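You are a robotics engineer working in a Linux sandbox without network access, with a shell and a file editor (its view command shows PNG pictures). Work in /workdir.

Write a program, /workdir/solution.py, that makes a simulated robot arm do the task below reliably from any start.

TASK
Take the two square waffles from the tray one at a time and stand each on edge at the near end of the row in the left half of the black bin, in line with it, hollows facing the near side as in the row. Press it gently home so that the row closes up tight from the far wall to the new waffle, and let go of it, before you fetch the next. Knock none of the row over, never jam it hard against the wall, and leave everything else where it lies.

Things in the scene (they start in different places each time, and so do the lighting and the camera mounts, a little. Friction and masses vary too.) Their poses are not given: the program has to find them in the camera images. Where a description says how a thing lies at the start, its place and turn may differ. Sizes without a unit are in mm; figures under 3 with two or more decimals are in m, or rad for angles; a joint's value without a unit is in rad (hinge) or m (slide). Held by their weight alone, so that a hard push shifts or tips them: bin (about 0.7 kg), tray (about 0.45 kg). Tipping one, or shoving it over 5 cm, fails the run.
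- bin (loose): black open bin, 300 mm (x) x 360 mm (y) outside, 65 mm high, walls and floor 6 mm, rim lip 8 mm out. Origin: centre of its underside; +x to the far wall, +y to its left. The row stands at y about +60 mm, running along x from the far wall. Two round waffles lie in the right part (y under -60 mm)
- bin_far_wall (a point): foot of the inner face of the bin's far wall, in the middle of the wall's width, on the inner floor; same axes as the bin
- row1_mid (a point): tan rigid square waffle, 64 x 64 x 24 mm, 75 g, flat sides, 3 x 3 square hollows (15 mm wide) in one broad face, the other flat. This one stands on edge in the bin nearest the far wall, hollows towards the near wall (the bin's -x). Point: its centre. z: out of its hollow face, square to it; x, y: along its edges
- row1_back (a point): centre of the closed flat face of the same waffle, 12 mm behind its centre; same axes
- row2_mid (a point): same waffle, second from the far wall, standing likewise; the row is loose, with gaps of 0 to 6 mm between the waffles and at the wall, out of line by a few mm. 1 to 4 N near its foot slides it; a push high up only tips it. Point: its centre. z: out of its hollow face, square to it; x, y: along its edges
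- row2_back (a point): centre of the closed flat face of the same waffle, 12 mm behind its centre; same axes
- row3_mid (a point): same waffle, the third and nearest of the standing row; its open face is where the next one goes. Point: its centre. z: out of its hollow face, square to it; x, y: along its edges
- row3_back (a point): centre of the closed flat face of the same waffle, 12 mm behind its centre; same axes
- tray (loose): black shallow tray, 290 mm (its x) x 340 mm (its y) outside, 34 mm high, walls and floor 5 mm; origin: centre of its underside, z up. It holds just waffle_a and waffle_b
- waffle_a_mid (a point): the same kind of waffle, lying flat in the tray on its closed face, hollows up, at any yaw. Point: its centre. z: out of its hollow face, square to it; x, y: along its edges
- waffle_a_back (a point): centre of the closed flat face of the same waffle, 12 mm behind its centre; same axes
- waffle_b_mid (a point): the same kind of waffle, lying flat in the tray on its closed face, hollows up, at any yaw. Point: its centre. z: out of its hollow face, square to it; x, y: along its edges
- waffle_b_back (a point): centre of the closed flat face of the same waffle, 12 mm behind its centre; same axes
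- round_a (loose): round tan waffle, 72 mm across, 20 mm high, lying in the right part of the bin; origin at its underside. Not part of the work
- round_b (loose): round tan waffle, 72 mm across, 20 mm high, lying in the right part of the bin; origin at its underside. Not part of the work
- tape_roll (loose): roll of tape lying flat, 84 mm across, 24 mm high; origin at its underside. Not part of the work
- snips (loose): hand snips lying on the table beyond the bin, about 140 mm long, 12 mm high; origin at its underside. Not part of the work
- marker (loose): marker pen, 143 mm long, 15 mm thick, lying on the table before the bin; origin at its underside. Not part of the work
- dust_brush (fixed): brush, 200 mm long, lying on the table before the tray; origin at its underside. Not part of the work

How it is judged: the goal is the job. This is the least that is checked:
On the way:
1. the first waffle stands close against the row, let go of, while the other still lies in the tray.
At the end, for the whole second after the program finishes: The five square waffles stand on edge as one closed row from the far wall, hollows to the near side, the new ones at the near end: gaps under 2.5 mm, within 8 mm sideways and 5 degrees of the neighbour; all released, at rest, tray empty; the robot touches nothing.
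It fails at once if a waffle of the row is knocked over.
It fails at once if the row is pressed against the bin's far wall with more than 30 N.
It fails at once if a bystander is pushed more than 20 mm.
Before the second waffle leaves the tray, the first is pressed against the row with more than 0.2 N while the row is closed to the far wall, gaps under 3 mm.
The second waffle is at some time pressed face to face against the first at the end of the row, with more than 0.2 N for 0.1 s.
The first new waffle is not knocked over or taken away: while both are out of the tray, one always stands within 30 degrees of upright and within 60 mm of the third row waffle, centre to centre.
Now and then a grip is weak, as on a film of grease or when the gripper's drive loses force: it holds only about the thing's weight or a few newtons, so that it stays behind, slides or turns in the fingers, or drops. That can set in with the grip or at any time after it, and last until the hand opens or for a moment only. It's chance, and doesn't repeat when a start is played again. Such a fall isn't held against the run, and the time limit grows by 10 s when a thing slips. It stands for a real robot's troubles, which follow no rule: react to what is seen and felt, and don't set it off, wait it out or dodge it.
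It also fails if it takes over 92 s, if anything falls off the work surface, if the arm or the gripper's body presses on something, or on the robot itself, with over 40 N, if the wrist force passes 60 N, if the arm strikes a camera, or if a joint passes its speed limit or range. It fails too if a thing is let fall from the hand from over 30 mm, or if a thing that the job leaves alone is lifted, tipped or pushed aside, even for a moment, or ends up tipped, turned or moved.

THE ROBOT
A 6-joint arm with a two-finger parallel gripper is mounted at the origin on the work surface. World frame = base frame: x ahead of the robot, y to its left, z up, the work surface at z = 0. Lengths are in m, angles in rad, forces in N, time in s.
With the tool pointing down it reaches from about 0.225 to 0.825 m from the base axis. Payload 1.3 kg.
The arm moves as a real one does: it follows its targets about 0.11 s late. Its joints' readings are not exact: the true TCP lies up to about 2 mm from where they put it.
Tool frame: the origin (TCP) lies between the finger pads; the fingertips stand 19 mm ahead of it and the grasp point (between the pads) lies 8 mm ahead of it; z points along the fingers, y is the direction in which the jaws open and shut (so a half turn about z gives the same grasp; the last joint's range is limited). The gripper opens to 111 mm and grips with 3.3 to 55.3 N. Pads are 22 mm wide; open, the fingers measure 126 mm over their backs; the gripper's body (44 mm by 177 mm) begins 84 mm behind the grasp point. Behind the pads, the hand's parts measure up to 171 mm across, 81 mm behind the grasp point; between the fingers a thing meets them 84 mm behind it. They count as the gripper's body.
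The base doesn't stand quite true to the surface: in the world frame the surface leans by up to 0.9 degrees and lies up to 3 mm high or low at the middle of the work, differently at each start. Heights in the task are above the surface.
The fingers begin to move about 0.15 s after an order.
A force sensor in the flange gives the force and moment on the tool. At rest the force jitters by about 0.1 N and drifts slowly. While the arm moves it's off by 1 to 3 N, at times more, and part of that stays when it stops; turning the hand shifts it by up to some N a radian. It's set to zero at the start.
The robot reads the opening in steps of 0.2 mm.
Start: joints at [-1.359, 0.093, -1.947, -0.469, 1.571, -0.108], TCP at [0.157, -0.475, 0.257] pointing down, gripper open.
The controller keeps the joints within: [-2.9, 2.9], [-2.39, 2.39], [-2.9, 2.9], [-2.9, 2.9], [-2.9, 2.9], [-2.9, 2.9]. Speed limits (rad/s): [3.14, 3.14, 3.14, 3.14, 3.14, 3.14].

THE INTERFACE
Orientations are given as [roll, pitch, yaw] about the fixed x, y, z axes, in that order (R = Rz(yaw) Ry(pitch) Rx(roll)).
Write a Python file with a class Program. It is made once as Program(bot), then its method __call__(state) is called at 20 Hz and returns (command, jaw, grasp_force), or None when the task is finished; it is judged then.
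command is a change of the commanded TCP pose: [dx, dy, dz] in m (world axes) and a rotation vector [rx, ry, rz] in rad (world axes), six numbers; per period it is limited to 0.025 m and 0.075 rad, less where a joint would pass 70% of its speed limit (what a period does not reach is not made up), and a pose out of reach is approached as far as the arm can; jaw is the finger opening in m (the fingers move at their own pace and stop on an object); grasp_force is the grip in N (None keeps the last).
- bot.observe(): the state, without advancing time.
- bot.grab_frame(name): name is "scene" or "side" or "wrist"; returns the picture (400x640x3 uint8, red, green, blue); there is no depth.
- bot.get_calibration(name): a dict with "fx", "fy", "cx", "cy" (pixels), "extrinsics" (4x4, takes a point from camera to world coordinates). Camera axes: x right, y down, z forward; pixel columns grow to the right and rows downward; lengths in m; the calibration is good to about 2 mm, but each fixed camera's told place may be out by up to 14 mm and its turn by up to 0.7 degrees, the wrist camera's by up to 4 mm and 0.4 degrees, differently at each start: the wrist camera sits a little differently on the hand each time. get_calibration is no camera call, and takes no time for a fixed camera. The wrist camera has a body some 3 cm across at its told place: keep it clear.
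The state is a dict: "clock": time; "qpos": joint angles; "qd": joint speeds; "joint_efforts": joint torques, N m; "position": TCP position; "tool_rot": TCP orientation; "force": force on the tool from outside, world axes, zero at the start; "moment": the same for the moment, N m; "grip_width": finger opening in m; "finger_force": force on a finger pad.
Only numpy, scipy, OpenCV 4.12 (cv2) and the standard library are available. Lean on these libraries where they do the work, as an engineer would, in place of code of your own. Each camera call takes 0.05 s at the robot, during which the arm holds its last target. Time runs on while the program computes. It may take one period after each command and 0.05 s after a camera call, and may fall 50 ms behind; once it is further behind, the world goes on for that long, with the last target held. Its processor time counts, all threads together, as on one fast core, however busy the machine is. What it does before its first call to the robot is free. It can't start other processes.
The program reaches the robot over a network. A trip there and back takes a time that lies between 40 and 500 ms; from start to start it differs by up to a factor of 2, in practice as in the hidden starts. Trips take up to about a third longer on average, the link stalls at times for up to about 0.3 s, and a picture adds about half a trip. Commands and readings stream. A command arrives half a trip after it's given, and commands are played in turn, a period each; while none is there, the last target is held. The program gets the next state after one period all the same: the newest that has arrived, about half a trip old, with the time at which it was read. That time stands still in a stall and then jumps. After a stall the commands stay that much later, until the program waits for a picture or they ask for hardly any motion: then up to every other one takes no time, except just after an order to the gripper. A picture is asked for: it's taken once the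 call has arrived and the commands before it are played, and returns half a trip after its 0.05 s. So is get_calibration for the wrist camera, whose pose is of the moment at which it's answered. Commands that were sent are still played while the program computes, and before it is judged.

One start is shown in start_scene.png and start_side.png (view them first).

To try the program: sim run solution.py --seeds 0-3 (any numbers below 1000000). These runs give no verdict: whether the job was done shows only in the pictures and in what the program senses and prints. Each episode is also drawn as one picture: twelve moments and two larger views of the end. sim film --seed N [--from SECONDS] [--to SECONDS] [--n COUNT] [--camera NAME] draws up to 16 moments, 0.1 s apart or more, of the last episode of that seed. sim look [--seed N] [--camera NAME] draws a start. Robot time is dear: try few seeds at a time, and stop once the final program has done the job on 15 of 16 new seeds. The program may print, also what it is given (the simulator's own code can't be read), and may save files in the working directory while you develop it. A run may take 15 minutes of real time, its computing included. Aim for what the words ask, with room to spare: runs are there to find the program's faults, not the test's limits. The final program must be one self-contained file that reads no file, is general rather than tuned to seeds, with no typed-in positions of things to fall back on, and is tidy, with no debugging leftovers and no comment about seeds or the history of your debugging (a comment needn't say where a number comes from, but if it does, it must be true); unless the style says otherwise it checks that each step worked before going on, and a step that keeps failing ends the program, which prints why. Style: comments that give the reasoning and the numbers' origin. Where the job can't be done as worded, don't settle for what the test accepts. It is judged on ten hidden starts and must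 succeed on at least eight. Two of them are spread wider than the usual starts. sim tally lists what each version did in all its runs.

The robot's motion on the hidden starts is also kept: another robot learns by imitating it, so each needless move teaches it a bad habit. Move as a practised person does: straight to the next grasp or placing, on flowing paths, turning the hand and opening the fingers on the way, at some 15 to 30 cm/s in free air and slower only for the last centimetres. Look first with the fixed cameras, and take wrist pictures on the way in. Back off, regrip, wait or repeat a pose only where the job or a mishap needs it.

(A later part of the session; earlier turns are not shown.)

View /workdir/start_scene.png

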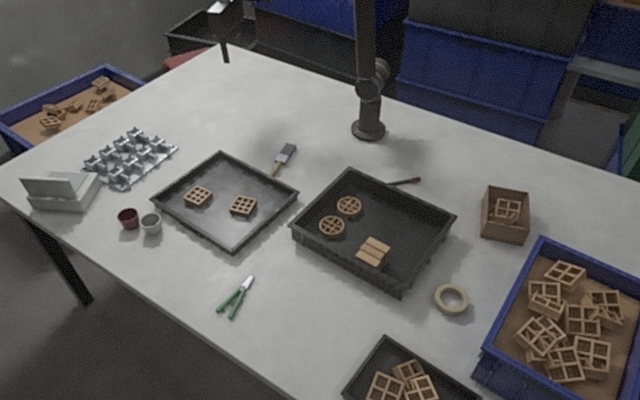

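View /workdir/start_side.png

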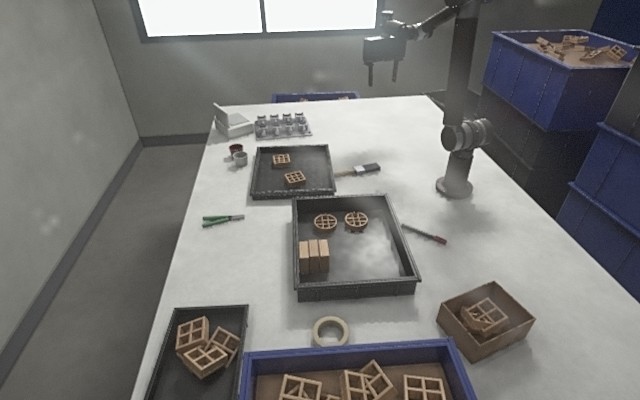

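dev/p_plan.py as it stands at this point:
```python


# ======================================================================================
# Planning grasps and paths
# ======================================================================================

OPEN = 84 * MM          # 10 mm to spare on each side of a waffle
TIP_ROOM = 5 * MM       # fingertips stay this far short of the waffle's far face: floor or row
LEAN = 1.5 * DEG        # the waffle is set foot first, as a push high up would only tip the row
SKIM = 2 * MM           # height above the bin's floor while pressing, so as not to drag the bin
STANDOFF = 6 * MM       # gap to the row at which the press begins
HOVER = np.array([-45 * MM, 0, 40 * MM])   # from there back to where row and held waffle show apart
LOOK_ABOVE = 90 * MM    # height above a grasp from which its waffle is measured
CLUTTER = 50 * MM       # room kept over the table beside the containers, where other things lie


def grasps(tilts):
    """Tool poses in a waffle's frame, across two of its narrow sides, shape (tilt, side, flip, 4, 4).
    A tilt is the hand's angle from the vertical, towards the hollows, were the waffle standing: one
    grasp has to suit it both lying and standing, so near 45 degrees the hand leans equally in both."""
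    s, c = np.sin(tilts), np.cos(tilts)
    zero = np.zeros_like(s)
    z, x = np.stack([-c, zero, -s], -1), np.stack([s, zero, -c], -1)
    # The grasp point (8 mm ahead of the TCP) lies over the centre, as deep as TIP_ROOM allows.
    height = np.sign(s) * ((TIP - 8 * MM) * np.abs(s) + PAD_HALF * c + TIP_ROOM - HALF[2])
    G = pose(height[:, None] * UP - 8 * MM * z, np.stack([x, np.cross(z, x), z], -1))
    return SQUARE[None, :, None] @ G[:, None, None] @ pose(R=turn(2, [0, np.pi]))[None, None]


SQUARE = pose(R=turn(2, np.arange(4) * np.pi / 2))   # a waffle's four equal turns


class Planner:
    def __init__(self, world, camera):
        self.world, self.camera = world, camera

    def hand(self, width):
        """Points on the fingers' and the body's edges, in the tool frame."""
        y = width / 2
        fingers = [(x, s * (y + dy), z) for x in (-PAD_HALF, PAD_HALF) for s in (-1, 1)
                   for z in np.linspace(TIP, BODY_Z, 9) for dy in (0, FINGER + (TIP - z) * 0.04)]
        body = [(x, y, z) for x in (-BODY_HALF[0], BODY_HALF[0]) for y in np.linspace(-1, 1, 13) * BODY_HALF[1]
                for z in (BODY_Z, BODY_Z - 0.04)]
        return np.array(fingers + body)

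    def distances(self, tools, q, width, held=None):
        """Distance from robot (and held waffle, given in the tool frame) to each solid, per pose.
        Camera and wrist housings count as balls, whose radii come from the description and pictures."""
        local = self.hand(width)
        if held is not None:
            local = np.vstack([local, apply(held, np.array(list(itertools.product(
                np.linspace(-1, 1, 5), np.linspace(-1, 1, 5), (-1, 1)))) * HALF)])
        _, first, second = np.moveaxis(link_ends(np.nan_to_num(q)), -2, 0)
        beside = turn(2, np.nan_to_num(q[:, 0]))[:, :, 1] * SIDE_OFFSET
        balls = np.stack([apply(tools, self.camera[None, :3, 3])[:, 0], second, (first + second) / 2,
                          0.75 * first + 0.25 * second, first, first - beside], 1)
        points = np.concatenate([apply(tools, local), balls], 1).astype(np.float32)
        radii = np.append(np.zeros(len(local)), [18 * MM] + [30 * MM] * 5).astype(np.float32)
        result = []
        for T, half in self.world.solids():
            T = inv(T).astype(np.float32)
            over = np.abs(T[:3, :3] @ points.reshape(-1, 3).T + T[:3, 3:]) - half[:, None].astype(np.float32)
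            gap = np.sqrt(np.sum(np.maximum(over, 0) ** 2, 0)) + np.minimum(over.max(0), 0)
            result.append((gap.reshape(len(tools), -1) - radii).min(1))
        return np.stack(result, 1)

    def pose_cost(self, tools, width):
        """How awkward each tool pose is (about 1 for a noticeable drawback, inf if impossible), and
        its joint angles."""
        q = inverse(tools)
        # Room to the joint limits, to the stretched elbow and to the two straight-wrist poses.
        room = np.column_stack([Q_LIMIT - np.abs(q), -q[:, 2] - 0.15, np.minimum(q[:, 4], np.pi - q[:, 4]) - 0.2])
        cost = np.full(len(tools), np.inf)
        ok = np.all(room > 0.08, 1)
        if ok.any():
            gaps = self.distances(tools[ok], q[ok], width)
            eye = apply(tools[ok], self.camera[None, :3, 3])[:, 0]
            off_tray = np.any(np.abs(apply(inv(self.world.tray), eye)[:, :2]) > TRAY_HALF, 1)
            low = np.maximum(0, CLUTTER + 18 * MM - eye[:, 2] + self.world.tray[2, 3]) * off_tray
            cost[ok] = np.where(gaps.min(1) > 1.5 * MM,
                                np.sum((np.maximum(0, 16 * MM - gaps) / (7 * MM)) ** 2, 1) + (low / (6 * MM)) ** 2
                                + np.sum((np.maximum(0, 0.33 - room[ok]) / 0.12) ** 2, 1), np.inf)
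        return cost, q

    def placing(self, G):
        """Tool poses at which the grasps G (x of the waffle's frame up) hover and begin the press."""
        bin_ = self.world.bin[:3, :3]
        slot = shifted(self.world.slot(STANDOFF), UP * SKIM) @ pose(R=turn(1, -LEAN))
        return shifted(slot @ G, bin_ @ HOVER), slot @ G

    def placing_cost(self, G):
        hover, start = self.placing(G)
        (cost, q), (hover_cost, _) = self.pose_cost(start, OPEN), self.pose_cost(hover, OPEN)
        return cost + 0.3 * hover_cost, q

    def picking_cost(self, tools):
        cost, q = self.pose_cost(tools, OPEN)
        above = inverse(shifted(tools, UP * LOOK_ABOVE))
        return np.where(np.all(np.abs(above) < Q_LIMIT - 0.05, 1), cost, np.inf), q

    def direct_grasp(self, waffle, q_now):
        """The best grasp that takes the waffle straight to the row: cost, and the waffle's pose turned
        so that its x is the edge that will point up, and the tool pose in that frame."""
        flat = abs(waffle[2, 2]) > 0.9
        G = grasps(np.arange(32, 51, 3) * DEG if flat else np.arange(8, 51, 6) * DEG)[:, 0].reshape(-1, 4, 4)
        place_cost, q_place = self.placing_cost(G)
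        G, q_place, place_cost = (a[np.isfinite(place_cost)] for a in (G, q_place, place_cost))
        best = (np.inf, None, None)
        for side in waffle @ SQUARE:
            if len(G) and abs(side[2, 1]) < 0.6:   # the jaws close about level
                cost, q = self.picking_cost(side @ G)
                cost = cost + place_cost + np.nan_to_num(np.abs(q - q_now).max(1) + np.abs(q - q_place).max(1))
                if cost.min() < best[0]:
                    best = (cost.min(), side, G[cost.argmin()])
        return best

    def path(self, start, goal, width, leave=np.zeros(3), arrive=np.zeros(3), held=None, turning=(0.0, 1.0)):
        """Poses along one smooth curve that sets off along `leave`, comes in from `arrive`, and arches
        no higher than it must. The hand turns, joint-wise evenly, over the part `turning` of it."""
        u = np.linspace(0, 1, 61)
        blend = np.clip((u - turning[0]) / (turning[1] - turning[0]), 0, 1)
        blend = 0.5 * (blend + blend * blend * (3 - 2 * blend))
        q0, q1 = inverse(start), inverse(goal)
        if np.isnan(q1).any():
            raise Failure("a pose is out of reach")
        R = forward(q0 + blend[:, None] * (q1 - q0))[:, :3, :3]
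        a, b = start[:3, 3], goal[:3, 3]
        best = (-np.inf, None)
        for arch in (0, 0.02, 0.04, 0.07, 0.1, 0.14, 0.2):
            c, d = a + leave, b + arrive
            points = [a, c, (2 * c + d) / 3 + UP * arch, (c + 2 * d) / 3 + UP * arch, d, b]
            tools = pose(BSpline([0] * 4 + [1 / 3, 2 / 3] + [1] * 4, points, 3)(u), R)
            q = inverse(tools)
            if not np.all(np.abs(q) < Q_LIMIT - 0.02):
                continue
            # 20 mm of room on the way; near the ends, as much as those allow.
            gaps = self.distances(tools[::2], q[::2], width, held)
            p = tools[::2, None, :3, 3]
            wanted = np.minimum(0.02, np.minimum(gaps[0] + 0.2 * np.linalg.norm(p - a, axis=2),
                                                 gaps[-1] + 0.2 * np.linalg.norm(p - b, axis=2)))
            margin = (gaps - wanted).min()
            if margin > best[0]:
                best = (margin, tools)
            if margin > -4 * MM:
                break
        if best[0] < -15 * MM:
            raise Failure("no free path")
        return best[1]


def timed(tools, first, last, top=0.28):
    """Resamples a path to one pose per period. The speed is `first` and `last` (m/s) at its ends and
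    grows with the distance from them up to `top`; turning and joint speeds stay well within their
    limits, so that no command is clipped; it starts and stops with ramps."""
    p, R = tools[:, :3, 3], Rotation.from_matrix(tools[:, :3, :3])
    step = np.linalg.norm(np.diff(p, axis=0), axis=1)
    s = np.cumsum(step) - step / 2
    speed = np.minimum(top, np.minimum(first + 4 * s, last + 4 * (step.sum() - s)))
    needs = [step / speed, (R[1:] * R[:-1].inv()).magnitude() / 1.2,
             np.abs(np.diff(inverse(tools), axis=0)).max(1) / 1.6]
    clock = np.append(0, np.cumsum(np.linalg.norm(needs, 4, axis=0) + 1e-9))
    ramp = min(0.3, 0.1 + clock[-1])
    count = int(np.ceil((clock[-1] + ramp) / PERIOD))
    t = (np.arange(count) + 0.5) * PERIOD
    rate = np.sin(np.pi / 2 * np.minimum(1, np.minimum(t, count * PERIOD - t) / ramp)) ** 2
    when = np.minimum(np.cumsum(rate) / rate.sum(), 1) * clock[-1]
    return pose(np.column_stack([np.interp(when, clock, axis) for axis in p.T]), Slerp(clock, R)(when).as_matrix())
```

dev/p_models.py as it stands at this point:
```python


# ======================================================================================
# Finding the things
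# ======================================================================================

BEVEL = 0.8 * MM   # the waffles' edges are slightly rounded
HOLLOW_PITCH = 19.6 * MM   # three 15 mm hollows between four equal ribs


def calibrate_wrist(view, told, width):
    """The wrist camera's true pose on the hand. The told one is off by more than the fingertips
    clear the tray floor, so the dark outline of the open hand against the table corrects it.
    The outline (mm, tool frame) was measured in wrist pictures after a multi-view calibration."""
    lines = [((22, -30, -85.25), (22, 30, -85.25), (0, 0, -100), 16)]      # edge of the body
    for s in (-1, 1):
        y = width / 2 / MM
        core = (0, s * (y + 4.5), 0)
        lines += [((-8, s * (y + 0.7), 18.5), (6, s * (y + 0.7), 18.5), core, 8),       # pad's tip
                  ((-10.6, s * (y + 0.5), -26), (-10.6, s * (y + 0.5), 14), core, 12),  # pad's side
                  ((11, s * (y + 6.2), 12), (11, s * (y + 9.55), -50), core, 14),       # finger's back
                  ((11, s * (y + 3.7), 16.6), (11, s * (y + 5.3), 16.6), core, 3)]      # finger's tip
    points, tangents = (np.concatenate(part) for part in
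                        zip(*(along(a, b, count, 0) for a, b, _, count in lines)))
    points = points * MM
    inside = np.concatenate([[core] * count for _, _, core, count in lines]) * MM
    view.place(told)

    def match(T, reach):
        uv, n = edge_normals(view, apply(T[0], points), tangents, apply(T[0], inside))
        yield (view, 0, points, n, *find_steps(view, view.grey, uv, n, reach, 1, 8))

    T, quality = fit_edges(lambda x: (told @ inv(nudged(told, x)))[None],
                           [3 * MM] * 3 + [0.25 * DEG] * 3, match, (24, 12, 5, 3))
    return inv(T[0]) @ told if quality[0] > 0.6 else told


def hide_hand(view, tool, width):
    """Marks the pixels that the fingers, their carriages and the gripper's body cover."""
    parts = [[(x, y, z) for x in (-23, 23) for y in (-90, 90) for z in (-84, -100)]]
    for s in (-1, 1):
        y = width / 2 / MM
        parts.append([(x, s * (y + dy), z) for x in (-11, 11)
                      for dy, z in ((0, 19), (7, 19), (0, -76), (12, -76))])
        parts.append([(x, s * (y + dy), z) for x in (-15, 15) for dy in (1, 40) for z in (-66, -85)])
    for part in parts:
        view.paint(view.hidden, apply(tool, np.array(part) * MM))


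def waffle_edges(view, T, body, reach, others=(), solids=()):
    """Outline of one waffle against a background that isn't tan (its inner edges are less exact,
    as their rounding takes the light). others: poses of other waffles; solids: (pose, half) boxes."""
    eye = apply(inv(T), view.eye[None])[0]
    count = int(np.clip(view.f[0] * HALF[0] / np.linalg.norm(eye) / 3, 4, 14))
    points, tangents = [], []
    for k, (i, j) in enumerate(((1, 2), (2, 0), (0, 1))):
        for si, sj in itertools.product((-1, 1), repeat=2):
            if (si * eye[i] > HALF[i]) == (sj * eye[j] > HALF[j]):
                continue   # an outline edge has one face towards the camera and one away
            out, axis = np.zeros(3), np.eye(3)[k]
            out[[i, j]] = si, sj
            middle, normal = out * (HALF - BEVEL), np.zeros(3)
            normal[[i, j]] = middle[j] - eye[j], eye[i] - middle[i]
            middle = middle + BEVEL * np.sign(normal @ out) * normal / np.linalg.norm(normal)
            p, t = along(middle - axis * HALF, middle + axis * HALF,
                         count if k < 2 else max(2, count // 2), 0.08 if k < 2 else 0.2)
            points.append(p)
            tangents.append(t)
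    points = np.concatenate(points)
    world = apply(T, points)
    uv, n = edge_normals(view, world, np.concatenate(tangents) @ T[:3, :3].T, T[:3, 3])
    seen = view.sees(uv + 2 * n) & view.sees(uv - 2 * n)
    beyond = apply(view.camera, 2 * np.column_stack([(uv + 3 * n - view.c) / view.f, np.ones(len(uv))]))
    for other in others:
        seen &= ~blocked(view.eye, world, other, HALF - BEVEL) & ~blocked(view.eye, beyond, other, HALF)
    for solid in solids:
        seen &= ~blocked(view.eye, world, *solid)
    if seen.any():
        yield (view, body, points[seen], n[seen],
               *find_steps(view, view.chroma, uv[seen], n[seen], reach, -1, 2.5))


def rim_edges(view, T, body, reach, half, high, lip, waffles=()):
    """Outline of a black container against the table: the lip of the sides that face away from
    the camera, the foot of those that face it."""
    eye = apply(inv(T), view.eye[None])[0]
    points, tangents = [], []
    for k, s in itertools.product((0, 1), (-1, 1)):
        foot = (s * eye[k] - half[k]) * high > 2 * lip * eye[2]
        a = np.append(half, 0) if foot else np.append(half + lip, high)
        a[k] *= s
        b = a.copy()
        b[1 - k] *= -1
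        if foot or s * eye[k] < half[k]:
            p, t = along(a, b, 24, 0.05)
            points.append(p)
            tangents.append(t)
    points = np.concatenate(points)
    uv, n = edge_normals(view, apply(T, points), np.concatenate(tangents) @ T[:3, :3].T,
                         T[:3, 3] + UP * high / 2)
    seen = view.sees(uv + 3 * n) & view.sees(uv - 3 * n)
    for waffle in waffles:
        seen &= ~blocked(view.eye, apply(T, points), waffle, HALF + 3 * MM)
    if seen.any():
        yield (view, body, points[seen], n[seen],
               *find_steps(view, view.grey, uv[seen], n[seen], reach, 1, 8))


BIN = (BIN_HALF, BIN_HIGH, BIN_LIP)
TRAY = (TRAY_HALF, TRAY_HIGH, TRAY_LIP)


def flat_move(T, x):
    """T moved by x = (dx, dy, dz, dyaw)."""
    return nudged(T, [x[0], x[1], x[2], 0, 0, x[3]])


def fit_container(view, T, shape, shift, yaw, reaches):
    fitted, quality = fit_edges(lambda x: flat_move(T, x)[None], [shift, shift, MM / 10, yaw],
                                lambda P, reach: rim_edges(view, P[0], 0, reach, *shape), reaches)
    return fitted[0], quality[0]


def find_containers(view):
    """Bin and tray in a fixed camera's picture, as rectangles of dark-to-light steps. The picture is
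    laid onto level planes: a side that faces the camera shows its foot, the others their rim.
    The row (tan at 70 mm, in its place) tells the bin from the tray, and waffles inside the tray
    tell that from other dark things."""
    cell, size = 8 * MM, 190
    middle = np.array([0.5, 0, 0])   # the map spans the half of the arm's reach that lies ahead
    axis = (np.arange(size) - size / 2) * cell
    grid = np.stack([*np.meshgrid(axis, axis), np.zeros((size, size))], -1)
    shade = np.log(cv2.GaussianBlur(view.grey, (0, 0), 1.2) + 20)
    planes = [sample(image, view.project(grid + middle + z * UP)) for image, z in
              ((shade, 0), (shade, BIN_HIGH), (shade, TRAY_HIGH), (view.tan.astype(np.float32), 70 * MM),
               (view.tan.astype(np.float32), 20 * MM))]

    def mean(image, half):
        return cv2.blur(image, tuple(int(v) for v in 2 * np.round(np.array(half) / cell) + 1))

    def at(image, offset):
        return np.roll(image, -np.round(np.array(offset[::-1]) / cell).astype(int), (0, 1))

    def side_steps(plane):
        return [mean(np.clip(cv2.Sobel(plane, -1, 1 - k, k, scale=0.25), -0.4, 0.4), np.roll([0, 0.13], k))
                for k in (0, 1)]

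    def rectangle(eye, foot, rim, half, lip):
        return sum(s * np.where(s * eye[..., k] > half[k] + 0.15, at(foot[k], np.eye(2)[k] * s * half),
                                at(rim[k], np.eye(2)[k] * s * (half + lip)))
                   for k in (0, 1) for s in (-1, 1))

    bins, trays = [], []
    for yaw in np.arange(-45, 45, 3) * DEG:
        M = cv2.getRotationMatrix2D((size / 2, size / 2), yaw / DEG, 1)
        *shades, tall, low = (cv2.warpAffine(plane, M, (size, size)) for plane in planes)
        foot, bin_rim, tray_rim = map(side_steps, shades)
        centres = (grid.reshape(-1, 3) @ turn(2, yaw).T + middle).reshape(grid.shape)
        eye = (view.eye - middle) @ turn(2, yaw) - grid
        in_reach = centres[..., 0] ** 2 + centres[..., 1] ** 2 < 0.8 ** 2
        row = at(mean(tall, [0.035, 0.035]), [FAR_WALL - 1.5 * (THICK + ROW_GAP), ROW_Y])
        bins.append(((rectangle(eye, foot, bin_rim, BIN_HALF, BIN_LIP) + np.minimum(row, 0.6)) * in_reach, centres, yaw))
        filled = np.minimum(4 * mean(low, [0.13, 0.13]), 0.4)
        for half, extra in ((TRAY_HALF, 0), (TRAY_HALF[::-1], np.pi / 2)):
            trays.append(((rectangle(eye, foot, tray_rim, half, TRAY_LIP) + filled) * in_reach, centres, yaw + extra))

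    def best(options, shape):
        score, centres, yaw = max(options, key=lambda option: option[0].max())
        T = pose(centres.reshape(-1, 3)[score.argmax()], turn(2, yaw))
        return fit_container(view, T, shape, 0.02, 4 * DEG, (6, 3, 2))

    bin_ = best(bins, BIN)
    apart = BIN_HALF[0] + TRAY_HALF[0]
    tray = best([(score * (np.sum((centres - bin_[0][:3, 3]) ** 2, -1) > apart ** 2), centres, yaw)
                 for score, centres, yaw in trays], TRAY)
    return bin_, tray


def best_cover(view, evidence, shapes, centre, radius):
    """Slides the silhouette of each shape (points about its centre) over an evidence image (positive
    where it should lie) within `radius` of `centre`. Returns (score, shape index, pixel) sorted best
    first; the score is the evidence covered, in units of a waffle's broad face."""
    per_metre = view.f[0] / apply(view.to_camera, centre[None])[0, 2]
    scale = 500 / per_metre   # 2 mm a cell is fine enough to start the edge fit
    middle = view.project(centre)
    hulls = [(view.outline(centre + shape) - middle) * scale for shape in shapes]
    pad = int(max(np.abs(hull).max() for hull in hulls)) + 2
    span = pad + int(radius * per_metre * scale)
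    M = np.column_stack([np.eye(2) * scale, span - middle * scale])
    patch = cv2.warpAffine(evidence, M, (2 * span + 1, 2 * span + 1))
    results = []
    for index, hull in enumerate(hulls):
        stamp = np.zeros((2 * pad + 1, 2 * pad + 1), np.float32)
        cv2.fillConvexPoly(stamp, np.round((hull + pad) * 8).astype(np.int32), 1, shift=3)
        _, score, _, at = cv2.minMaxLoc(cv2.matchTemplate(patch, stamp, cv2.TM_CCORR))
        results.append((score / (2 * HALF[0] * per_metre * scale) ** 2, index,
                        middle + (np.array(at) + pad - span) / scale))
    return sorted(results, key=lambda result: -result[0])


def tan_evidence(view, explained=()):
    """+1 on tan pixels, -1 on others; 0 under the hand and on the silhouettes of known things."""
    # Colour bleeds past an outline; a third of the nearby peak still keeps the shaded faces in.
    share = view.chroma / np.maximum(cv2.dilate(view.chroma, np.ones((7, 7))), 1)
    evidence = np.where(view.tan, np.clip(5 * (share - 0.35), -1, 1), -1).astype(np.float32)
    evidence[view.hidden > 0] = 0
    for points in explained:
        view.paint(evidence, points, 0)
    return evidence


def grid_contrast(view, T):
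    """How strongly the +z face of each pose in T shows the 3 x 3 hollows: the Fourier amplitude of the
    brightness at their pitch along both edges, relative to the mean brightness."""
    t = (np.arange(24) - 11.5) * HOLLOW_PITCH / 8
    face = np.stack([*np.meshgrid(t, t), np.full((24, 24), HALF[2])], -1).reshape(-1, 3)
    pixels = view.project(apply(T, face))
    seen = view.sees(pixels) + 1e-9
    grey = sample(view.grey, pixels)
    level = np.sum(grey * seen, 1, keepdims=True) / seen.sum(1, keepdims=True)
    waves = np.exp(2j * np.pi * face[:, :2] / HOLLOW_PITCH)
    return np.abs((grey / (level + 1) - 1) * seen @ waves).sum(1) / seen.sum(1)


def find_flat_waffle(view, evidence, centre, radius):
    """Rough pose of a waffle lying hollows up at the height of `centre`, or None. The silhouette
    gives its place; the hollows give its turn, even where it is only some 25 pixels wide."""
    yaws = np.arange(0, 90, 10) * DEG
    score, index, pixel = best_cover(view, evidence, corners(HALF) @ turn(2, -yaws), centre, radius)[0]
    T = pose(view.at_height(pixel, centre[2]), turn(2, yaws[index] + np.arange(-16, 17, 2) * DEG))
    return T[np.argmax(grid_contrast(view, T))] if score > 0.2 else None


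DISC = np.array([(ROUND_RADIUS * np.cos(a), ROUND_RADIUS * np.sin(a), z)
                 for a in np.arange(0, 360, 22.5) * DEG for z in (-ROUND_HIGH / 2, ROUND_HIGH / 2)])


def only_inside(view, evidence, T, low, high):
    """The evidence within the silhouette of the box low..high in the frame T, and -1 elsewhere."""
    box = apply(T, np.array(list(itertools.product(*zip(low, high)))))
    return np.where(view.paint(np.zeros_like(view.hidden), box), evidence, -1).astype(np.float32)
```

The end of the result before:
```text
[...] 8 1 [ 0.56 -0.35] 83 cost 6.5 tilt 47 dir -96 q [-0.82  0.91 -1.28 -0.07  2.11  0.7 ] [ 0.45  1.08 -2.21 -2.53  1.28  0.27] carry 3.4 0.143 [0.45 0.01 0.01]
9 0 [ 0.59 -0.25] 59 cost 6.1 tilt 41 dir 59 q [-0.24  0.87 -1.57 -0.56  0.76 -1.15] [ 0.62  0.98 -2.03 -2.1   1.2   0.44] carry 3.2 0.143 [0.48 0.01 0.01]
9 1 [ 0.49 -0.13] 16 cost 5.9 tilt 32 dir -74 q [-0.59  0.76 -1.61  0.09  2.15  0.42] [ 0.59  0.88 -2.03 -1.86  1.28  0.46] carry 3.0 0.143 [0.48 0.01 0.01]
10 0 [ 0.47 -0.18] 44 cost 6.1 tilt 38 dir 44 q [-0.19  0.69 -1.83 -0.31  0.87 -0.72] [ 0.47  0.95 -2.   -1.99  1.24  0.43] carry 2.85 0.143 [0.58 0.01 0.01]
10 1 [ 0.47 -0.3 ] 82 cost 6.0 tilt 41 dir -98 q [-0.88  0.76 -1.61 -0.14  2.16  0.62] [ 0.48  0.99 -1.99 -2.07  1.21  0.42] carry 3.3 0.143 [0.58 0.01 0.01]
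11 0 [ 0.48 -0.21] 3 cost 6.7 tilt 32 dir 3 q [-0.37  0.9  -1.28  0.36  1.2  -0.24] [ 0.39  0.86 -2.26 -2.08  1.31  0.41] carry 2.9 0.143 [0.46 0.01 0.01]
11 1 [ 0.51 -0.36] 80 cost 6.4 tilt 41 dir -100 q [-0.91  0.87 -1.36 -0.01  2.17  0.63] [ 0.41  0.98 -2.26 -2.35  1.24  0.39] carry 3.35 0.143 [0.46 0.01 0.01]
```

```bash
cd /workdir; python3 - <<'E'
s=open('dev/p_plan.py').read()
s=s.replace('''        G = grasps(np.arange(32, 51, 3) * DEG if flat else np.arange(8, 51, 6) * DEG)[:, 0].reshape(-1, 4, 4)
        place_cost, q_place = self.placing_cost(G)
''','''        tilts = np.arange(34, 50, 3) * DEG if flat else np.arange(7, 50, 6) * DEG
        G = grasps(tilts)[:, 0].reshape(-1, 4, 4)
        place_cost, q_place = self.placing_cost(G)
        # A flatter hand brings the camera down towards the tray; a steeper one, the wrist to the bin.
        place_cost += np.repeat(((tilts - 43 * DEG) / (6 * DEG if flat else 30 * DEG)) ** 2, 2)
''')
s=s.replace("[18 * MM] + [30 * MM] * 5","[CAMERA_RADIUS] + [30 * MM] * 5").replace("CLUTTER + 18 * MM","CLUTTER + CAMERA_RADIUS")
s=s.replace("CLUTTER = 50","CAMERA_RADIUS = 20 * MM\nCLUTTER = 45")
s=s.replace('''    def path(self''','''    def set_downs(self, G):
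        """Resting poses into which a waffle held with G can be put, best first: flat and hollows up
        for choice, as it lay at the start, else on edge. Yields each pose with its cost."""
        world = self.world
        spots = [(world.tray @ [x, y, TRAY_WALL, 1])[:3] for x in (-0.06, 0, 0.06) for y in (-0.08, 0, 0.08)]
        spots += [(world.bin @ [x, 0.05, BIN_WALL, 1])[:3] for x in (-0.06, -0.02)]
        others = np.array([T[:3, 3] for T in world.loose + world.row_poses()])
        spots = [p for p in spots if np.linalg.norm(others - p, axis=1).min() > 0.075]
        lies = [np.eye(3)] + [STANDING @ side[:3, :3] for side in SQUARE] + [turn(0, np.pi)]
        yaws = turn(2, np.arange(0, 360, 30) * DEG) @ world.bin[:3, :3]
        options = []
        for R, drawback in zip(lies, (0, 2, 2, 2, 2, 8)):
            if (R @ G[:3, 2])[2] < -0.45:   # the hand must come from above
                height = np.abs(R[2]) @ HALF + SKIM
                rests = pose(np.array(spots)[:, None] + UP * height, (yaws @ R)[None]).reshape(-1, 4, 4)
                cost, q = self.picking_cost(rests @ G)
                options += zip(cost + drawback + np.abs(q - self.q_now).max(1), rests)
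        return sorted((option for option in options if np.isfinite(option[0])), key=lambda option: option[0])

    def indirect_grasp(self, waffle):
        """For a waffle that cannot go straight to the row: a grasp, and a resting pose to put it in from
        which it can, or failing that one which is a step nearer. Returns (grasp, resting pose)."""
        G = grasps(np.arange(-90, 91, 7.5) * DEG).reshape(-1, 4, 4)
        G = G[((waffle @ G)[:, 2, 2] < -0.5) & (np.abs((waffle @ G)[:, 2, 1]) < 0.75)]
        cost, q = self.picking_cost(waffle @ G)
        # From the hollow side it can be laid hollows up; from the closed side, only stood on edge, and
        # that the better the more the hand leans.
        tilt = np.arcsin(-G[:, 2, 2]) / DEG
        cost = cost + np.nan_to_num(np.abs(q - self.q_now).max(1)) + np.where(
            tilt > 35, 0, np.where(tilt > -52, 3, 30) + np.abs(tilt) / 30)
        for k in np.argsort(cost)[:min(4, np.isfinite(cost).sum())]:
            rest = self.best_set_down(G[k])
            if rest is not None:
                return G[k], rest
        raise Failure("the waffle lies where the hand cannot grasp it")

    def best_set_down(self, G):
        options = self.set_downs(G)[:10]
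        if not options:
            return None
        after = [cost + min(self.direct_grasp(rest)[0], 50) for cost, rest in options]
        return options[int(np.argmin(after))][1]

    def viewpoint(self, target, towards=None):
        """A tool pose near the present one from which the camera looks down at `target` from 27 cm, with
        the fingers out of the way; if given, from 30 degrees to the side of `towards` or its opposite."""
        sides = [UP] if towards is None else [0.87 * UP + 0.5 * s * towards for s in (-1, 1)]
        options = []
        for side, yaw in itertools.product(sides, np.arange(0, 360, 20) * DEG):
            across = np.cross(turn(2, yaw)[:, 0], side)
            across /= np.linalg.norm(across)
            R = np.column_stack([across, np.cross(-side, across), -side]) @ turn(0, -6 * DEG)
            options.append(pose(target + 0.27 * side, R) @ inv(self.camera))
        options = np.array(options)
        cost, q = self.pose_cost(options, WIDE)
        solids = self.world.containers()
        hidden = [any(blocked(eye, target[None], *solid)[0] for solid in solids) for eye in target + 0.27 * np.array(sides)]
        cost = cost + np.nan_to_num(np.linalg.norm(q - self.q_now, axis=1)) + 3 * np.repeat(hidden, 18)
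        if not np.isfinite(cost.min()):
            raise Failure("the waffle fell where the arm cannot look at it")
        return options[cost.argmin()]

    def path(self''')
s=s.replace("def direct_grasp(self, waffle, q_now)","def direct_grasp(self, waffle)").replace("np.abs(q - q_now)","np.abs(q - self.q_now)")
s=s.replace("self.world, self.camera = world, camera","self.world, self.camera = world, camera\n        self.q_now = Q_START")
s=s.replace("TIP_ROOM = 5","WIDE = 100 * MM         # for leaving the row, and for looking between the fingers\nTIP_ROOM = 5")
open('dev/p_plan.py','w').write(s)
E
cat >> dev/p_world.py <<'E'


# Every way a waffle can lie, to some 20 degrees: tipped about one edge, perhaps spun in its own plane.
LIES = np.array([turn(2, yaw * DEG) @ turn(1, tip * DEG) @ turn(2, spin * DEG)
                 for tip, yaws, spins in ((0, range(0, 90, 15), [0]), (90, range(0, 180, 15), [0]),
                                          (20, range(0, 360, 30), [0, 30, 60]), (42, range(0, 360, 30), [0, 30, 60]),
                                          (65, range(0, 360, 30), [0, 30, 60]), (90, range(0, 180, 30), [30, 60]))
                 for yaw in yaws for spin in spins])


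def find_fallen(world, views, near, radius):
    """Pose of a waffle lying anyhow within `radius` of `near`, or None. The last view proposes poses
    from the tan that nothing else explains; all the views refine and judge them."""
    view = views[-1]
    evidences = [tan_evidence(v, world.silhouettes()) for v in views]
    centre = np.append(near[:2], world.floor_under(near) + 0.02)
    shapes = corners(HALF) @ np.swapaxes(LIES, 1, 2)
    score, _, pixel = best_cover(view, evidences[-1], shapes[:18:3], centre, radius)[0]
    if score < 0.25:
        return None
    centre = view.at_height(pixel, centre[2])
    # It rests on the floor, or on a round waffle or a rim, which makes it look larger.
    heights = world.floor_under(centre) + np.abs(LIES[:, 2]) @ HALF
    heights, lies = np.append(heights, heights[:54] + ROUND_HIGH), np.concatenate([LIES, LIES[:54]])
    shapes = [corners(HALF) @ R.T + view.at_height(pixel, z) - centre for R, z in zip(lies, heights)]
    others, solids = world.row_poses() + world.loose, world.containers()

    def fit(start, sigma, reaches):
        def match(P, reach):
            for v in views:
                yield from waffle_edges(v, P[0], 0, reach, others, solids, [(world.bin @ T, DISC) for T in world.rounds])

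        (T,), (quality,) = fit_edges(lambda x: nudged(start, x)[None], sigma, match, reaches)
        cover = np.mean([np.sum(e[v.paint(np.zeros_like(v.hidden), apply(T, corners(HALF))) > 0])
                         / max(1, np.sum(np.maximum(e, 0)[v.paint(np.zeros_like(v.hidden), T[:3, 3] + DISC * [1.5, 1.5, 4]) > 0]))
                         for v, e in zip(views, evidences)])
        return quality + cover, T

    starts = [pose(view.at_height(at, heights[k]), lies[k])
              for _, k, at in best_cover(view, evidences[-1], shapes, centre, 0.02)[:8]]
    score, T = max((fit(start, [0.01] * 3 + [0.3] * 3, (12, 6, 3)) for start in starts), key=lambda result: result[0])
    # Nearly level means level, if that fits as well: it is the surer measure.
    axis = np.argmax(np.abs(T[2, :3]))
    level = Rotation.align_vectors([UP], [T[:3, axis] * np.sign(T[2, axis])])[0]
    if level.magnitude() < 12 * DEG:
        level_score, level_T = fit(pose(T[:3, 3], level.as_matrix() @ T[:3, :3]), [0.01] * 3 + [0.005, 0.005, 0.2], (6, 3))
        if level_score > score - 0.1:
            score, T = level_score, level_T
    if score < 1.1:
        return None
    # The silhouette doesn't tell front from back: the broad face that shows best is plain or hollow.
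    facing = [T[:3, 2] @ (v.eye - T[:3, 3]) / np.linalg.norm(v.eye - T[:3, 3]) for v in views]
    best = int(np.argmax(np.abs(facing)))
    flip = pose(R=turn(0, np.pi))
    shown = T if facing[best] > 0 else T @ flip
    return shown if grid_contrast(views[best], shown[None])[0] > 0.035 else shown @ flip
E
python3 - <<'E'
s=open('/workdir/dev/p_models.py').read()
s=s.replace("others=(), solids=()):\n    \"\"\"Outline","others=(), solids=(), discs=()):\n    \"\"\"Outline")
s=s.replace("""    for solid in solids:
        seen &=""","""    for disc, points_ in discs:
        seen &= sample(view.paint(np.zeros_like(view.hidden), apply(disc, points_)), uv + 3 * n, cv2.INTER_NEAREST) == 0
    for solid in solids:
        seen &=""")
open('/workdir/dev/p_models.py','w').write(s)
E
cat > dev/p_main.py <<'E'


# ======================================================================================
# The job
# ======================================================================================

GRIP = 35.0             # N: the pads must also hold the moment of a push at the waffle's foot
SHUT = 45 * MM          # jaw order while holding; if the fingers get there, the waffle has gone
PRESS = 5.5             # N: more than the 4 N that slide the row, far less than the 30 N allowed
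BUMP = 14.0             # N: a sudden change this large is more than the sensor's error in motion
TRIES = 6


class Mishap(Exception):
    """Something went wrong that a fresh look at the waffle, last known `near`, may put right."""

    def __init__(self, what, near):
        super().__init__(what)
        self.near = near


class Program:
    """The job is written as generators, which yield one command per period."""

    def __init__(self, bot):
        self.bot = bot
        self.steps = self.job()
        self.forces = []
        self.held = None        # pose of the held waffle in the tool frame

    def __call__(self, state):
        self.state = state
        self.forces.append(np.array(state["force"]))
        try:
            return next(self.steps, None)
        except Failure as failure:
            print(f"Stopped at {state['clock']:.1f} s: {failure}")
            return None

    # ---- Moving ----

    def command(self, target):
        """The step to a new commanded pose. Commands are relative, so their sum is kept here."""
        step = np.append(target[:3, 3] - self.target[:3, 3],
                         Rotation.from_matrix(target[:3, :3] @ self.target[:3, :3].T).as_rotvec())
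        self.target = target
        self.planner.q_now = inverse(target)
        return step, self.jaw, GRIP

    def force(self, count=3, ago=0):
        return np.mean(self.forces[max(0, len(self.forces) - ago - count):max(1, len(self.forces) - ago)], 0)

    def wait(self, done, limit):
        """Holds still until done() or for `limit` seconds."""
        for _ in range(round(limit / PERIOD)):
            if done():
                return True
            yield self.command(self.target)
        return done()

    def settle(self, within):
        """The arm trails its target by the link's delay, its own lag and the play in its joints."""
        yield from self.wait(lambda: np.linalg.norm(self.state["position"] - self.target[:3, 3]) < within
                             and np.abs(self.state["qd"]).max() < 0.03, 1.0)

    def lost_grip(self):
        return self.held is not None and self.state["grip_width"] < 2 * HALF[1] - 6 * MM

    def move(self, goal, first=0.2, last=0.2, **shape):
        """Follows a planned path. Brakes and raises a Mishap if the waffle is lost or the hand bumps."""
        width = self.jaw if self.held is None else 2 * HALF[1]
        tools = timed(self.planner.path(self.target, goal, width, held=self.held, **shape), first, last)
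        for k, tool in enumerate(tools):
            if self.lost_grip():
                near = (tool_pose(self.state) @ self.held)[:3, 3]
                for share in (0.7, 0.4, 0.15):
                    step = tools[k, :3, 3] - tools[max(k - 1, 0), :3, 3]
                    yield self.command(shifted(self.target, share * step))
                raise Mishap("the waffle slipped out of the fingers", near)
            if k > 2 and np.linalg.norm(self.force(2) - self.force(3, ago=6)) > BUMP:
                for earlier in tools[max(0, k - 14):k][::-1]:
                    yield self.command(earlier)
                raise Mishap("the hand bumped into something", None)
            yield self.command(tool)

    def look(self):
        """A wrist picture, placed by the joint readings that come with it."""
        yield from self.settle(2 * MM)
        image = self.bot.grab_frame("wrist")
        state = self.bot.observe()
        tool = tool_pose(state)
        view = View(image, self.lens, tool @ self.planner.camera)
        hide_hand(view, tool, state["grip_width"])
        return view, tool

    def release(self, width):
        self.held, self.jaw = None, width
        if not (yield from self.wait(lambda: self.state["grip_width"] > OPEN - 4 * MM, 2.0)):
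            raise Failure("the fingers do not open")

    def away(self):
        """Direction in which the open hand leaves a waffle: up and back along the fingers."""
        return 0.045 * UP - 0.035 * self.target[:3, 2]

    # ---- The steps ----

    def job(self):
        self.jaw = OPEN
        scene = self.bot.get_calibration("scene")
        world_view = View(self.bot.grab_frame("scene"), scene, scene["extrinsics"])
        image, self.lens = self.bot.grab_frame("wrist"), self.bot.get_calibration("wrist")
        state = self.bot.observe()
        told = inv(tool_pose(state)) @ self.lens["extrinsics"]
        camera = calibrate_wrist(View(image, self.lens, told), told, state["grip_width"])
        self.world = World(world_view)
        self.planner = Planner(self.world, camera)
        # The arm starts sagging some mm within its joints' play; its target is the stated start pose.
        at_start = np.abs(state["qpos"] - Q_START).max() < 0.04
        self.target = forward(Q_START) if at_start else tool_pose(state)
        self.leave = np.zeros(3)

        while self.world.loose:
            yield from self.deliver(self.next_waffle())
        yield from self.move(shifted(self.target, 1.5 * self.away()), first=0.05)

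    def next_waffle(self):
        """Takes the waffle that is easiest to grasp off the list of loose ones."""
        waffles, costs = self.world.loose, []
        for k, waffle in enumerate(waffles):
            self.world.loose = waffles[:k] + waffles[k + 1:]
            costs.append(self.planner.direct_grasp(waffle)[0] if len(waffles) > 1 else 0)
        k = int(np.argmin(costs))
        self.world.loose = waffles[:k] + waffles[k + 1:]
        return waffles[k]

    def deliver(self, waffle):
        """Brings one waffle home, from wherever it lies and however often it slips."""
        exact = False
        for _ in range(TRIES):
            try:
                if waffle.ndim == 1:
                    waffle, exact = yield from self.find_again(waffle)
                if not exact:
                    waffle = yield from self.measure(waffle)
                cost, side, G = self.planner.direct_grasp(waffle)
                if cost > 25:
                    G, rest = self.planner.indirect_grasp(waffle)
                    yield from self.grasp(waffle, G)
                    waffle, exact = yield from self.set_down(rest)
                    continue
                yield from self.grasp(side, G)
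                if not self.stands_at_row(side):
                    rest = yield from self.carry()
                    if rest is not None:
                        waffle, exact = yield from self.set_down(rest)
                        continue
                felt = yield from self.press()
                waffle, exact = (yield from self.let_go(felt)), True
                if waffle is None:
                    return
            except Mishap as mishap:
                print(f"{self.state['clock']:.1f} s: {mishap}")
                if self.held is not None and not self.lost_grip():
                    rest = self.planner.best_set_down(inv(self.held))
                    if rest is None:
                        raise Failure("there is nowhere to put the waffle down")
                    waffle, exact = yield from self.set_down(rest)
                else:
                    self.held = None
                    waffle = mishap.near if mishap.near is not None else waffle[:3, 3] if waffle.ndim == 2 else waffle
        raise Failure(f"a waffle is still not in the row after {TRIES} tries")

    def travel(self, goal, **options):
        """Moves the empty hand; if it is still round a waffle, it first draws clear of that."""
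        leave, self.leave = self.leave, np.zeros(3)
        yield from self.move(goal, first=0.08 if leave.any() else 0.2, leave=leave,
                             turning=(0.15 if leave.any() else 0, 1), **options)

    def measure(self, waffle):
        """Goes to just above the grasp of a waffle that lies flat, and measures it from there."""
        _, side, G = self.planner.direct_grasp(waffle)
        self.world.loose.append(waffle)
        goal = self.planner.viewpoint(waffle[:3, 3]) if side is None else shifted(side @ G, UP * LOOK_ABOVE)
        self.world.loose.pop()
        if not self.leave.any():
            self.jaw = OPEN
        yield from self.travel(goal)
        view, _ = yield from self.look()
        found = self.world.measure_in_tray(view, waffle)
        if found is None:
            raise Mishap("the waffle isn't lying as expected", waffle[:3, 3])
        return found

    def grasp(self, waffle, G):
        goal = waffle @ G
        distance = np.linalg.norm(goal[:3, 3] - self.target[:3, 3])
        self.jaw = OPEN
        if distance < 0.03:   # the fingers are still on either side of it
            self.leave = np.zeros(3)
            yield from self.move(goal, 0.04, 0.04)
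        else:
            self.world.loose.append(waffle)
            try:
                leave, self.leave = self.leave, np.zeros(3)
                yield from self.move(goal, last=0.035, leave=leave, arrive=UP * min(0.05, distance / 3),
                                     turning=(0.15 if leave.any() else 0, 0.75))
            finally:
                self.world.loose.pop()
        yield from self.settle(2.5 * MM)
        self.jaw = SHUT
        yield from self.wait(lambda: self.state["grip_width"] < 2 * HALF[1] + 3 * MM
                             and (self.state["finger_force"] > 0.5 * GRIP or self.state["grip_width"] < SHUT + 5 * MM), 1.2)
        if abs(self.state["grip_width"] - 2 * HALF[1]) > 3 * MM:
            yield from self.release(OPEN)
            self.leave = UP * 0.05
            raise Mishap("the fingers didn't close on the waffle's sides", waffle[:3, 3])
        # Closing centres the waffle and squares it to the pads; the rest stays as it was.
        local = inv(tool_pose(self.state)) @ waffle
        self.held = inv(G)
        self.held[[0, 2], 3] = local[[0, 2], 3]

    def stands_at_row(self, waffle):
        offset = inv(self.world.slot()) @ waffle
        return (np.all(np.abs(offset[:3, 3]) < [6 * MM, 15 * MM, 40 * MM])
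                and np.trace(offset[:3, :3]) > 1 + 2 * np.cos(10 * DEG))

    def carry(self):
        """Lifts the waffle, turns it upright on the way, and stops short of the row to see both in one
        picture. Returns None, or a pose to put it down in if it has slipped too far to be placed."""
        hover, _ = self.planner.placing(inv(self.held))
        yield from self.move(hover, first=0.07, last=0.15, leave=UP * 0.05, arrive=UP * 0.03, turning=(0.1, 0.95))
        view, tool = yield from self.look()
        seen = None if self.lost_grip() else measure_held(view, tool, tool @ self.held, self.world.row_poses())
        if seen is None:
            raise Mishap("the waffle isn't to be seen in the hand", (tool @ self.held)[:3, 3])
        if not self.world.measure_row(view, [seen]):
            raise Failure("cannot make out the row and the far wall")
        self.held = inv(tool) @ seen
        G = inv(self.held)
        tips = apply(G, np.array([[x, 0, TIP] for x in (-PAD_HALF, PAD_HALF)]))
        if self.planner.placing_cost(G[None])[0][0] < 20 and tips[:, 2].min() > -HALF[2] + MM:
            return None
        print(f"{self.state['clock']:.1f} s: the waffle has shifted in the fingers")
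        rest = self.planner.best_set_down(G)
        if rest is None:
            raise Failure("there is nowhere to put the waffle down")
        return rest

    def press(self):
        """Brings the waffle to the row's end and pushes until the row is felt to stop at the wall.
        The picture says where that will be, so only the last millimetres need to be slow."""
        world, G = self.world, inv(self.held)
        ahead = world.bin[:3, 0]
        gap = np.clip((world.slot()[:3, 3] - (self.target @ self.held)[:3, 3]) @ ahead, 0, STANDOFF)
        start = shifted(self.planner.placing(G)[1], ahead * (STANDOFF - gap))
        distance = np.linalg.norm(start[:3, 3] - self.target[:3, 3])
        yield from self.move(start, last=0.02, arrive=(UP - ahead) * distance / 6, turning=(0, 0.7))
        yield from self.settle(1.0 * MM)
        unloaded, to_go = self.force(3), gap + world.slack()
        while to_go > -6 * MM:
            if self.lost_grip():
                raise Mishap("the waffle slipped out of the fingers", (self.target @ self.held)[:3, 3])
            load = self.force(2) - unloaded
            if -load @ ahead > PRESS:
                return True
            step = np.clip(to_go * 3, 5 * MM, 20 * MM) * PERIOD
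            to_go -= step
            yield self.command(shifted(self.target, ahead * step))
        return False

    def let_go(self, felt):
        """Releases the waffle and checks the row before the hand leaves. Returns None if all is well,
        or the waffle's pose if it has to be pressed again."""
        world = self.world
        expected = inv(world.bin) @ tool_pose(self.state) @ self.held
        yield from self.release(WIDE)
        self.leave = self.away()
        world.row = [shifted(T, [FAR_WALL - (k + 0.5) * THICK - T[0, 3], 0, 0]) for k, T in enumerate(world.row)]
        world.row.append(pose([FAR_WALL - (len(world.row) + 0.5) * THICK, expected[1, 3], BIN_WALL + HALF[0]], STANDING))
        view, _ = yield from self.look()
        if not world.measure_row(view):
            raise Mishap("the waffle isn't standing in the row", (world.bin @ world.row.pop())[:3, 3])
        new, neighbour = world.row[-1], world.row[-2]
        if felt and world.slack() < 2.5 * MM and abs(new[1, 3] - neighbour[1, 3]) < 6 * MM and abs(new[1, 2]) < 3 * DEG:
            return None
        print(f"{self.state['clock']:.1f} s: the waffle isn't home ({world.slack() / MM:.1f} mm of gaps)")
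        return world.bin @ world.row.pop()

    def set_down(self, rest):
        """Puts the held waffle down, to take it anew. Returns where it is, and False: not exactly."""
        yield from self.move(rest @ inv(self.held), first=0.07, last=0.03, leave=UP * 0.04, arrive=UP * 0.04, turning=(0.1, 0.8))
        yield from self.settle(1.5 * MM)
        yield from self.release(OPEN)
        self.leave = UP * 0.06
        rest = shifted(rest, -UP * SKIM)
        return (rest, False) if rest[2, 2] > 0.9 else (rest[:3, 3], False)

    def find_again(self, near):
        """Looks for a waffle that fell: where it was lost, then in tray and bin. Returns its pose, and
        whether that is exact enough to grasp it by."""
        world = self.world
        if not self.leave.any():
            self.jaw, self.leave = WIDE, UP * 0.02
        for spot in (near, world.tray[:3, 3], world.bin[:3, 3]):
            spot = np.append(spot[:2], world.floor_under(spot) + 0.02)
            yield from self.travel(self.planner.viewpoint(spot))
            first, _ = yield from self.look()
            waffle = find_fallen(world, [first], spot, 0.18)
            if waffle is None:
                continue
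            if waffle[2, 2] > 0.999 and abs(waffle[2, 3] - HALF[2] - world.floor_under(waffle[:3, 3])) < 6 * MM:
                return waffle, False
            # A second, slanting view settles its tilt and shows a broad face of a standing waffle.
            towards = waffle[:3, 2] * [1, 1, 0] if abs(waffle[2, 2]) < 0.9 else waffle[:3, 0] * [1, 1, 0]
            self.jaw = WIDE
            yield from self.travel(self.planner.viewpoint(waffle[:3, 3], towards / np.linalg.norm(towards)))
            second, _ = yield from self.look()
            waffle = find_fallen(world, [first, second], waffle[:3, 3], 0.03)
            if waffle is not None:
                return waffle, True
        raise Failure("cannot find the waffle that fell")
E
cat > dev/p_head.py <<'E'
"""Stands two square waffles from a tray on edge at the end of a row in a bin, and presses them home.

The fixed camera gives a rough plan; wrist pictures on the way in give the exact poses. Each waffle is
gripped across its sides with the hand leaning about 45 degrees, so that one grasp serves for lying and
for standing. A waffle that slips is looked for and taken again from however it has come to lie.
"""

E
cat > dev/p_log.py <<'E'


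import pickle, time, os
_P = Program
class Bot:
    def __init__(s,b,o): s.b,s.o=b,o
    def observe(s): return s.b.observe()
    def get_calibration(s,n):
        c=s.b.get_calibration(n); s.o.cal[n]=c; return c
    def grab_frame(s,n):
        im=s.b.grab_frame(n); o=s.o
        o.pics.append(dict(n=n,im=im,st=s.b.observe(),world=pickle.dumps(o.world.__dict__) if hasattr(o,'world') else None,held=o.held,phase=o.phase())); return im
class Program(_P):
    def __init__(s,bot):
        s.pics=[];s.log=[];s.cal={};s.last=None; _P.__init__(s,Bot(bot,s))
    def phase(s):
        import sys
        f=sys._getframe();n=[]
        while f: n.append(f.f_code.co_name); f=f.f_back
        return '/'.join(n[2:5][::-1])
    def stack(s):
        g=s.steps;n=[]
        while g is not None and hasattr(g,'gi_code'): n.append(g.gi_code.co_name); g=g.gi_yieldfrom
        return n[1:]
    def let_go(s,felt):
        s.before=s.world.slack(); b=s.world.bin.copy(); h=(inv(b)@tool_pose(s.state)@s.held)[:3,3]
        r=yield from _P.let_go(s,felt); w=s.world
        print(f'   let_go t={s.state["clock"]:.1f} felt={felt} slack {s.before*1e3:.1f}->{w.slack()*1e3:.1f} press-x err {(h[0]-(FAR_WALL-(len(w.row)-.5+(r is not None))*THICK))*1e3:.1f} z {h[2]*1e3-38:.1f} bin moved {np.round((inv(b)@w.bin)[:3,3]*1e3,1)} y {[round(float(T[1,3])*1e3,1) for T in w.row]} yaw {[round(float(T[1,2])/DEG,1) for T in w.row]}')
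        return r
    def inject(s,c): return c
    def __call__(s,st):
        try: c=_P.__call__(s,st)
        except Exception:
            import traceback; print(traceback.format_exc()); c=None
        if c is not None: c=s.inject(c)
        s.log.append((st,c,getattr(s,'target',None),s.stack()))
        if c is None:
            try: s.pics.append(dict(n='side',im=s.bot.b.grab_frame('side'),st=st,world=pickle.dumps(s.world.__dict__),held=None,phase='end'))
            except Exception: pass
            k=int(abs(s.cal['scene']['extrinsics'][0,3])*1e8); print('KEY',k)
            pickle.dump(dict(log=s.log,pics=s.pics,cal=s.cal,camera=s.planner.camera if hasattr(s,'planner') else None),open(f'/workdir/data/k_{k}.pkl','wb'))
        return c
E
cat > dev/go.sh <<'E'
#!/bin/bash
# usage: go.sh seeds [extra.py]
cd /workdir
cat dev/p_head.py dev/p_geom.py dev/p_view.py dev/p_models.py dev/p_world.py dev/p_plan.py dev/p_main.py > solution.py
cat solution.py dev/p_log.py $2 > dev/logged.py
sim run dev/logged.py --seeds $1 > data/out.txt 2>&1
python3 - <<'P'
import re,os
t=open('data/out.txt').read()
for blk in re.split(r'(?m)^(?=seed \d+: )',t):
    m=re.match(r'seed (\d+):',blk); k=re.search(r'KEY (\d+)',blk)
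    if m and k: os.replace(f'data/k_{k[1]}.pkl',f'data/run{m[1]}.pkl')
print(re.sub(r'(?m)^\s*(KEY|printed:).*\n','',t).replace("peaks (forces smoothed over 0.04 s; joint_speed as a share of its limit): ",""))
P
E
chmod +x dev/go.sh; dev/go.sh 0
```

```text
seed 0: ran (32.51 s, 1.38 s of it while the program computed)
  {'wrist_N': 6.6, 'joint_speed': 0.39}
       let_go t=12.0 felt=True slack 3.3->-1.8 press-x err 4.1 z 2.1 bin moved [ 2.6  2.5 -1.7] y [64.0, 57.7, 59.4, 60.3] yaw [0.5, 0.6, 0.0, 0.0]
    25.3 s: the waffle isn't home (-2.8 mm of gaps)
       let_go t=25.3 felt=False slack -4.1->-0.0 press-x err 4.2 z 1.3 bin moved [ 2.3  2.5 -1.3] y [64.1, 57.6, 59.4, 60.2] yaw [0.2, 0.2, 0.0, -0.5]
       let_go t=29.7 felt=True slack -0.0->-2.7 press-x err 2.7 z 1.4 bin moved [1.  0.2 0.2] y [63.9, 57.4, 59.2, 60.0, 61.2] yaw [-0.1, 0.0, 0.5, 0.2, -0.1]
seed 0 drawn, picture: /workdir/pics/film_27_0.png
1 run
```

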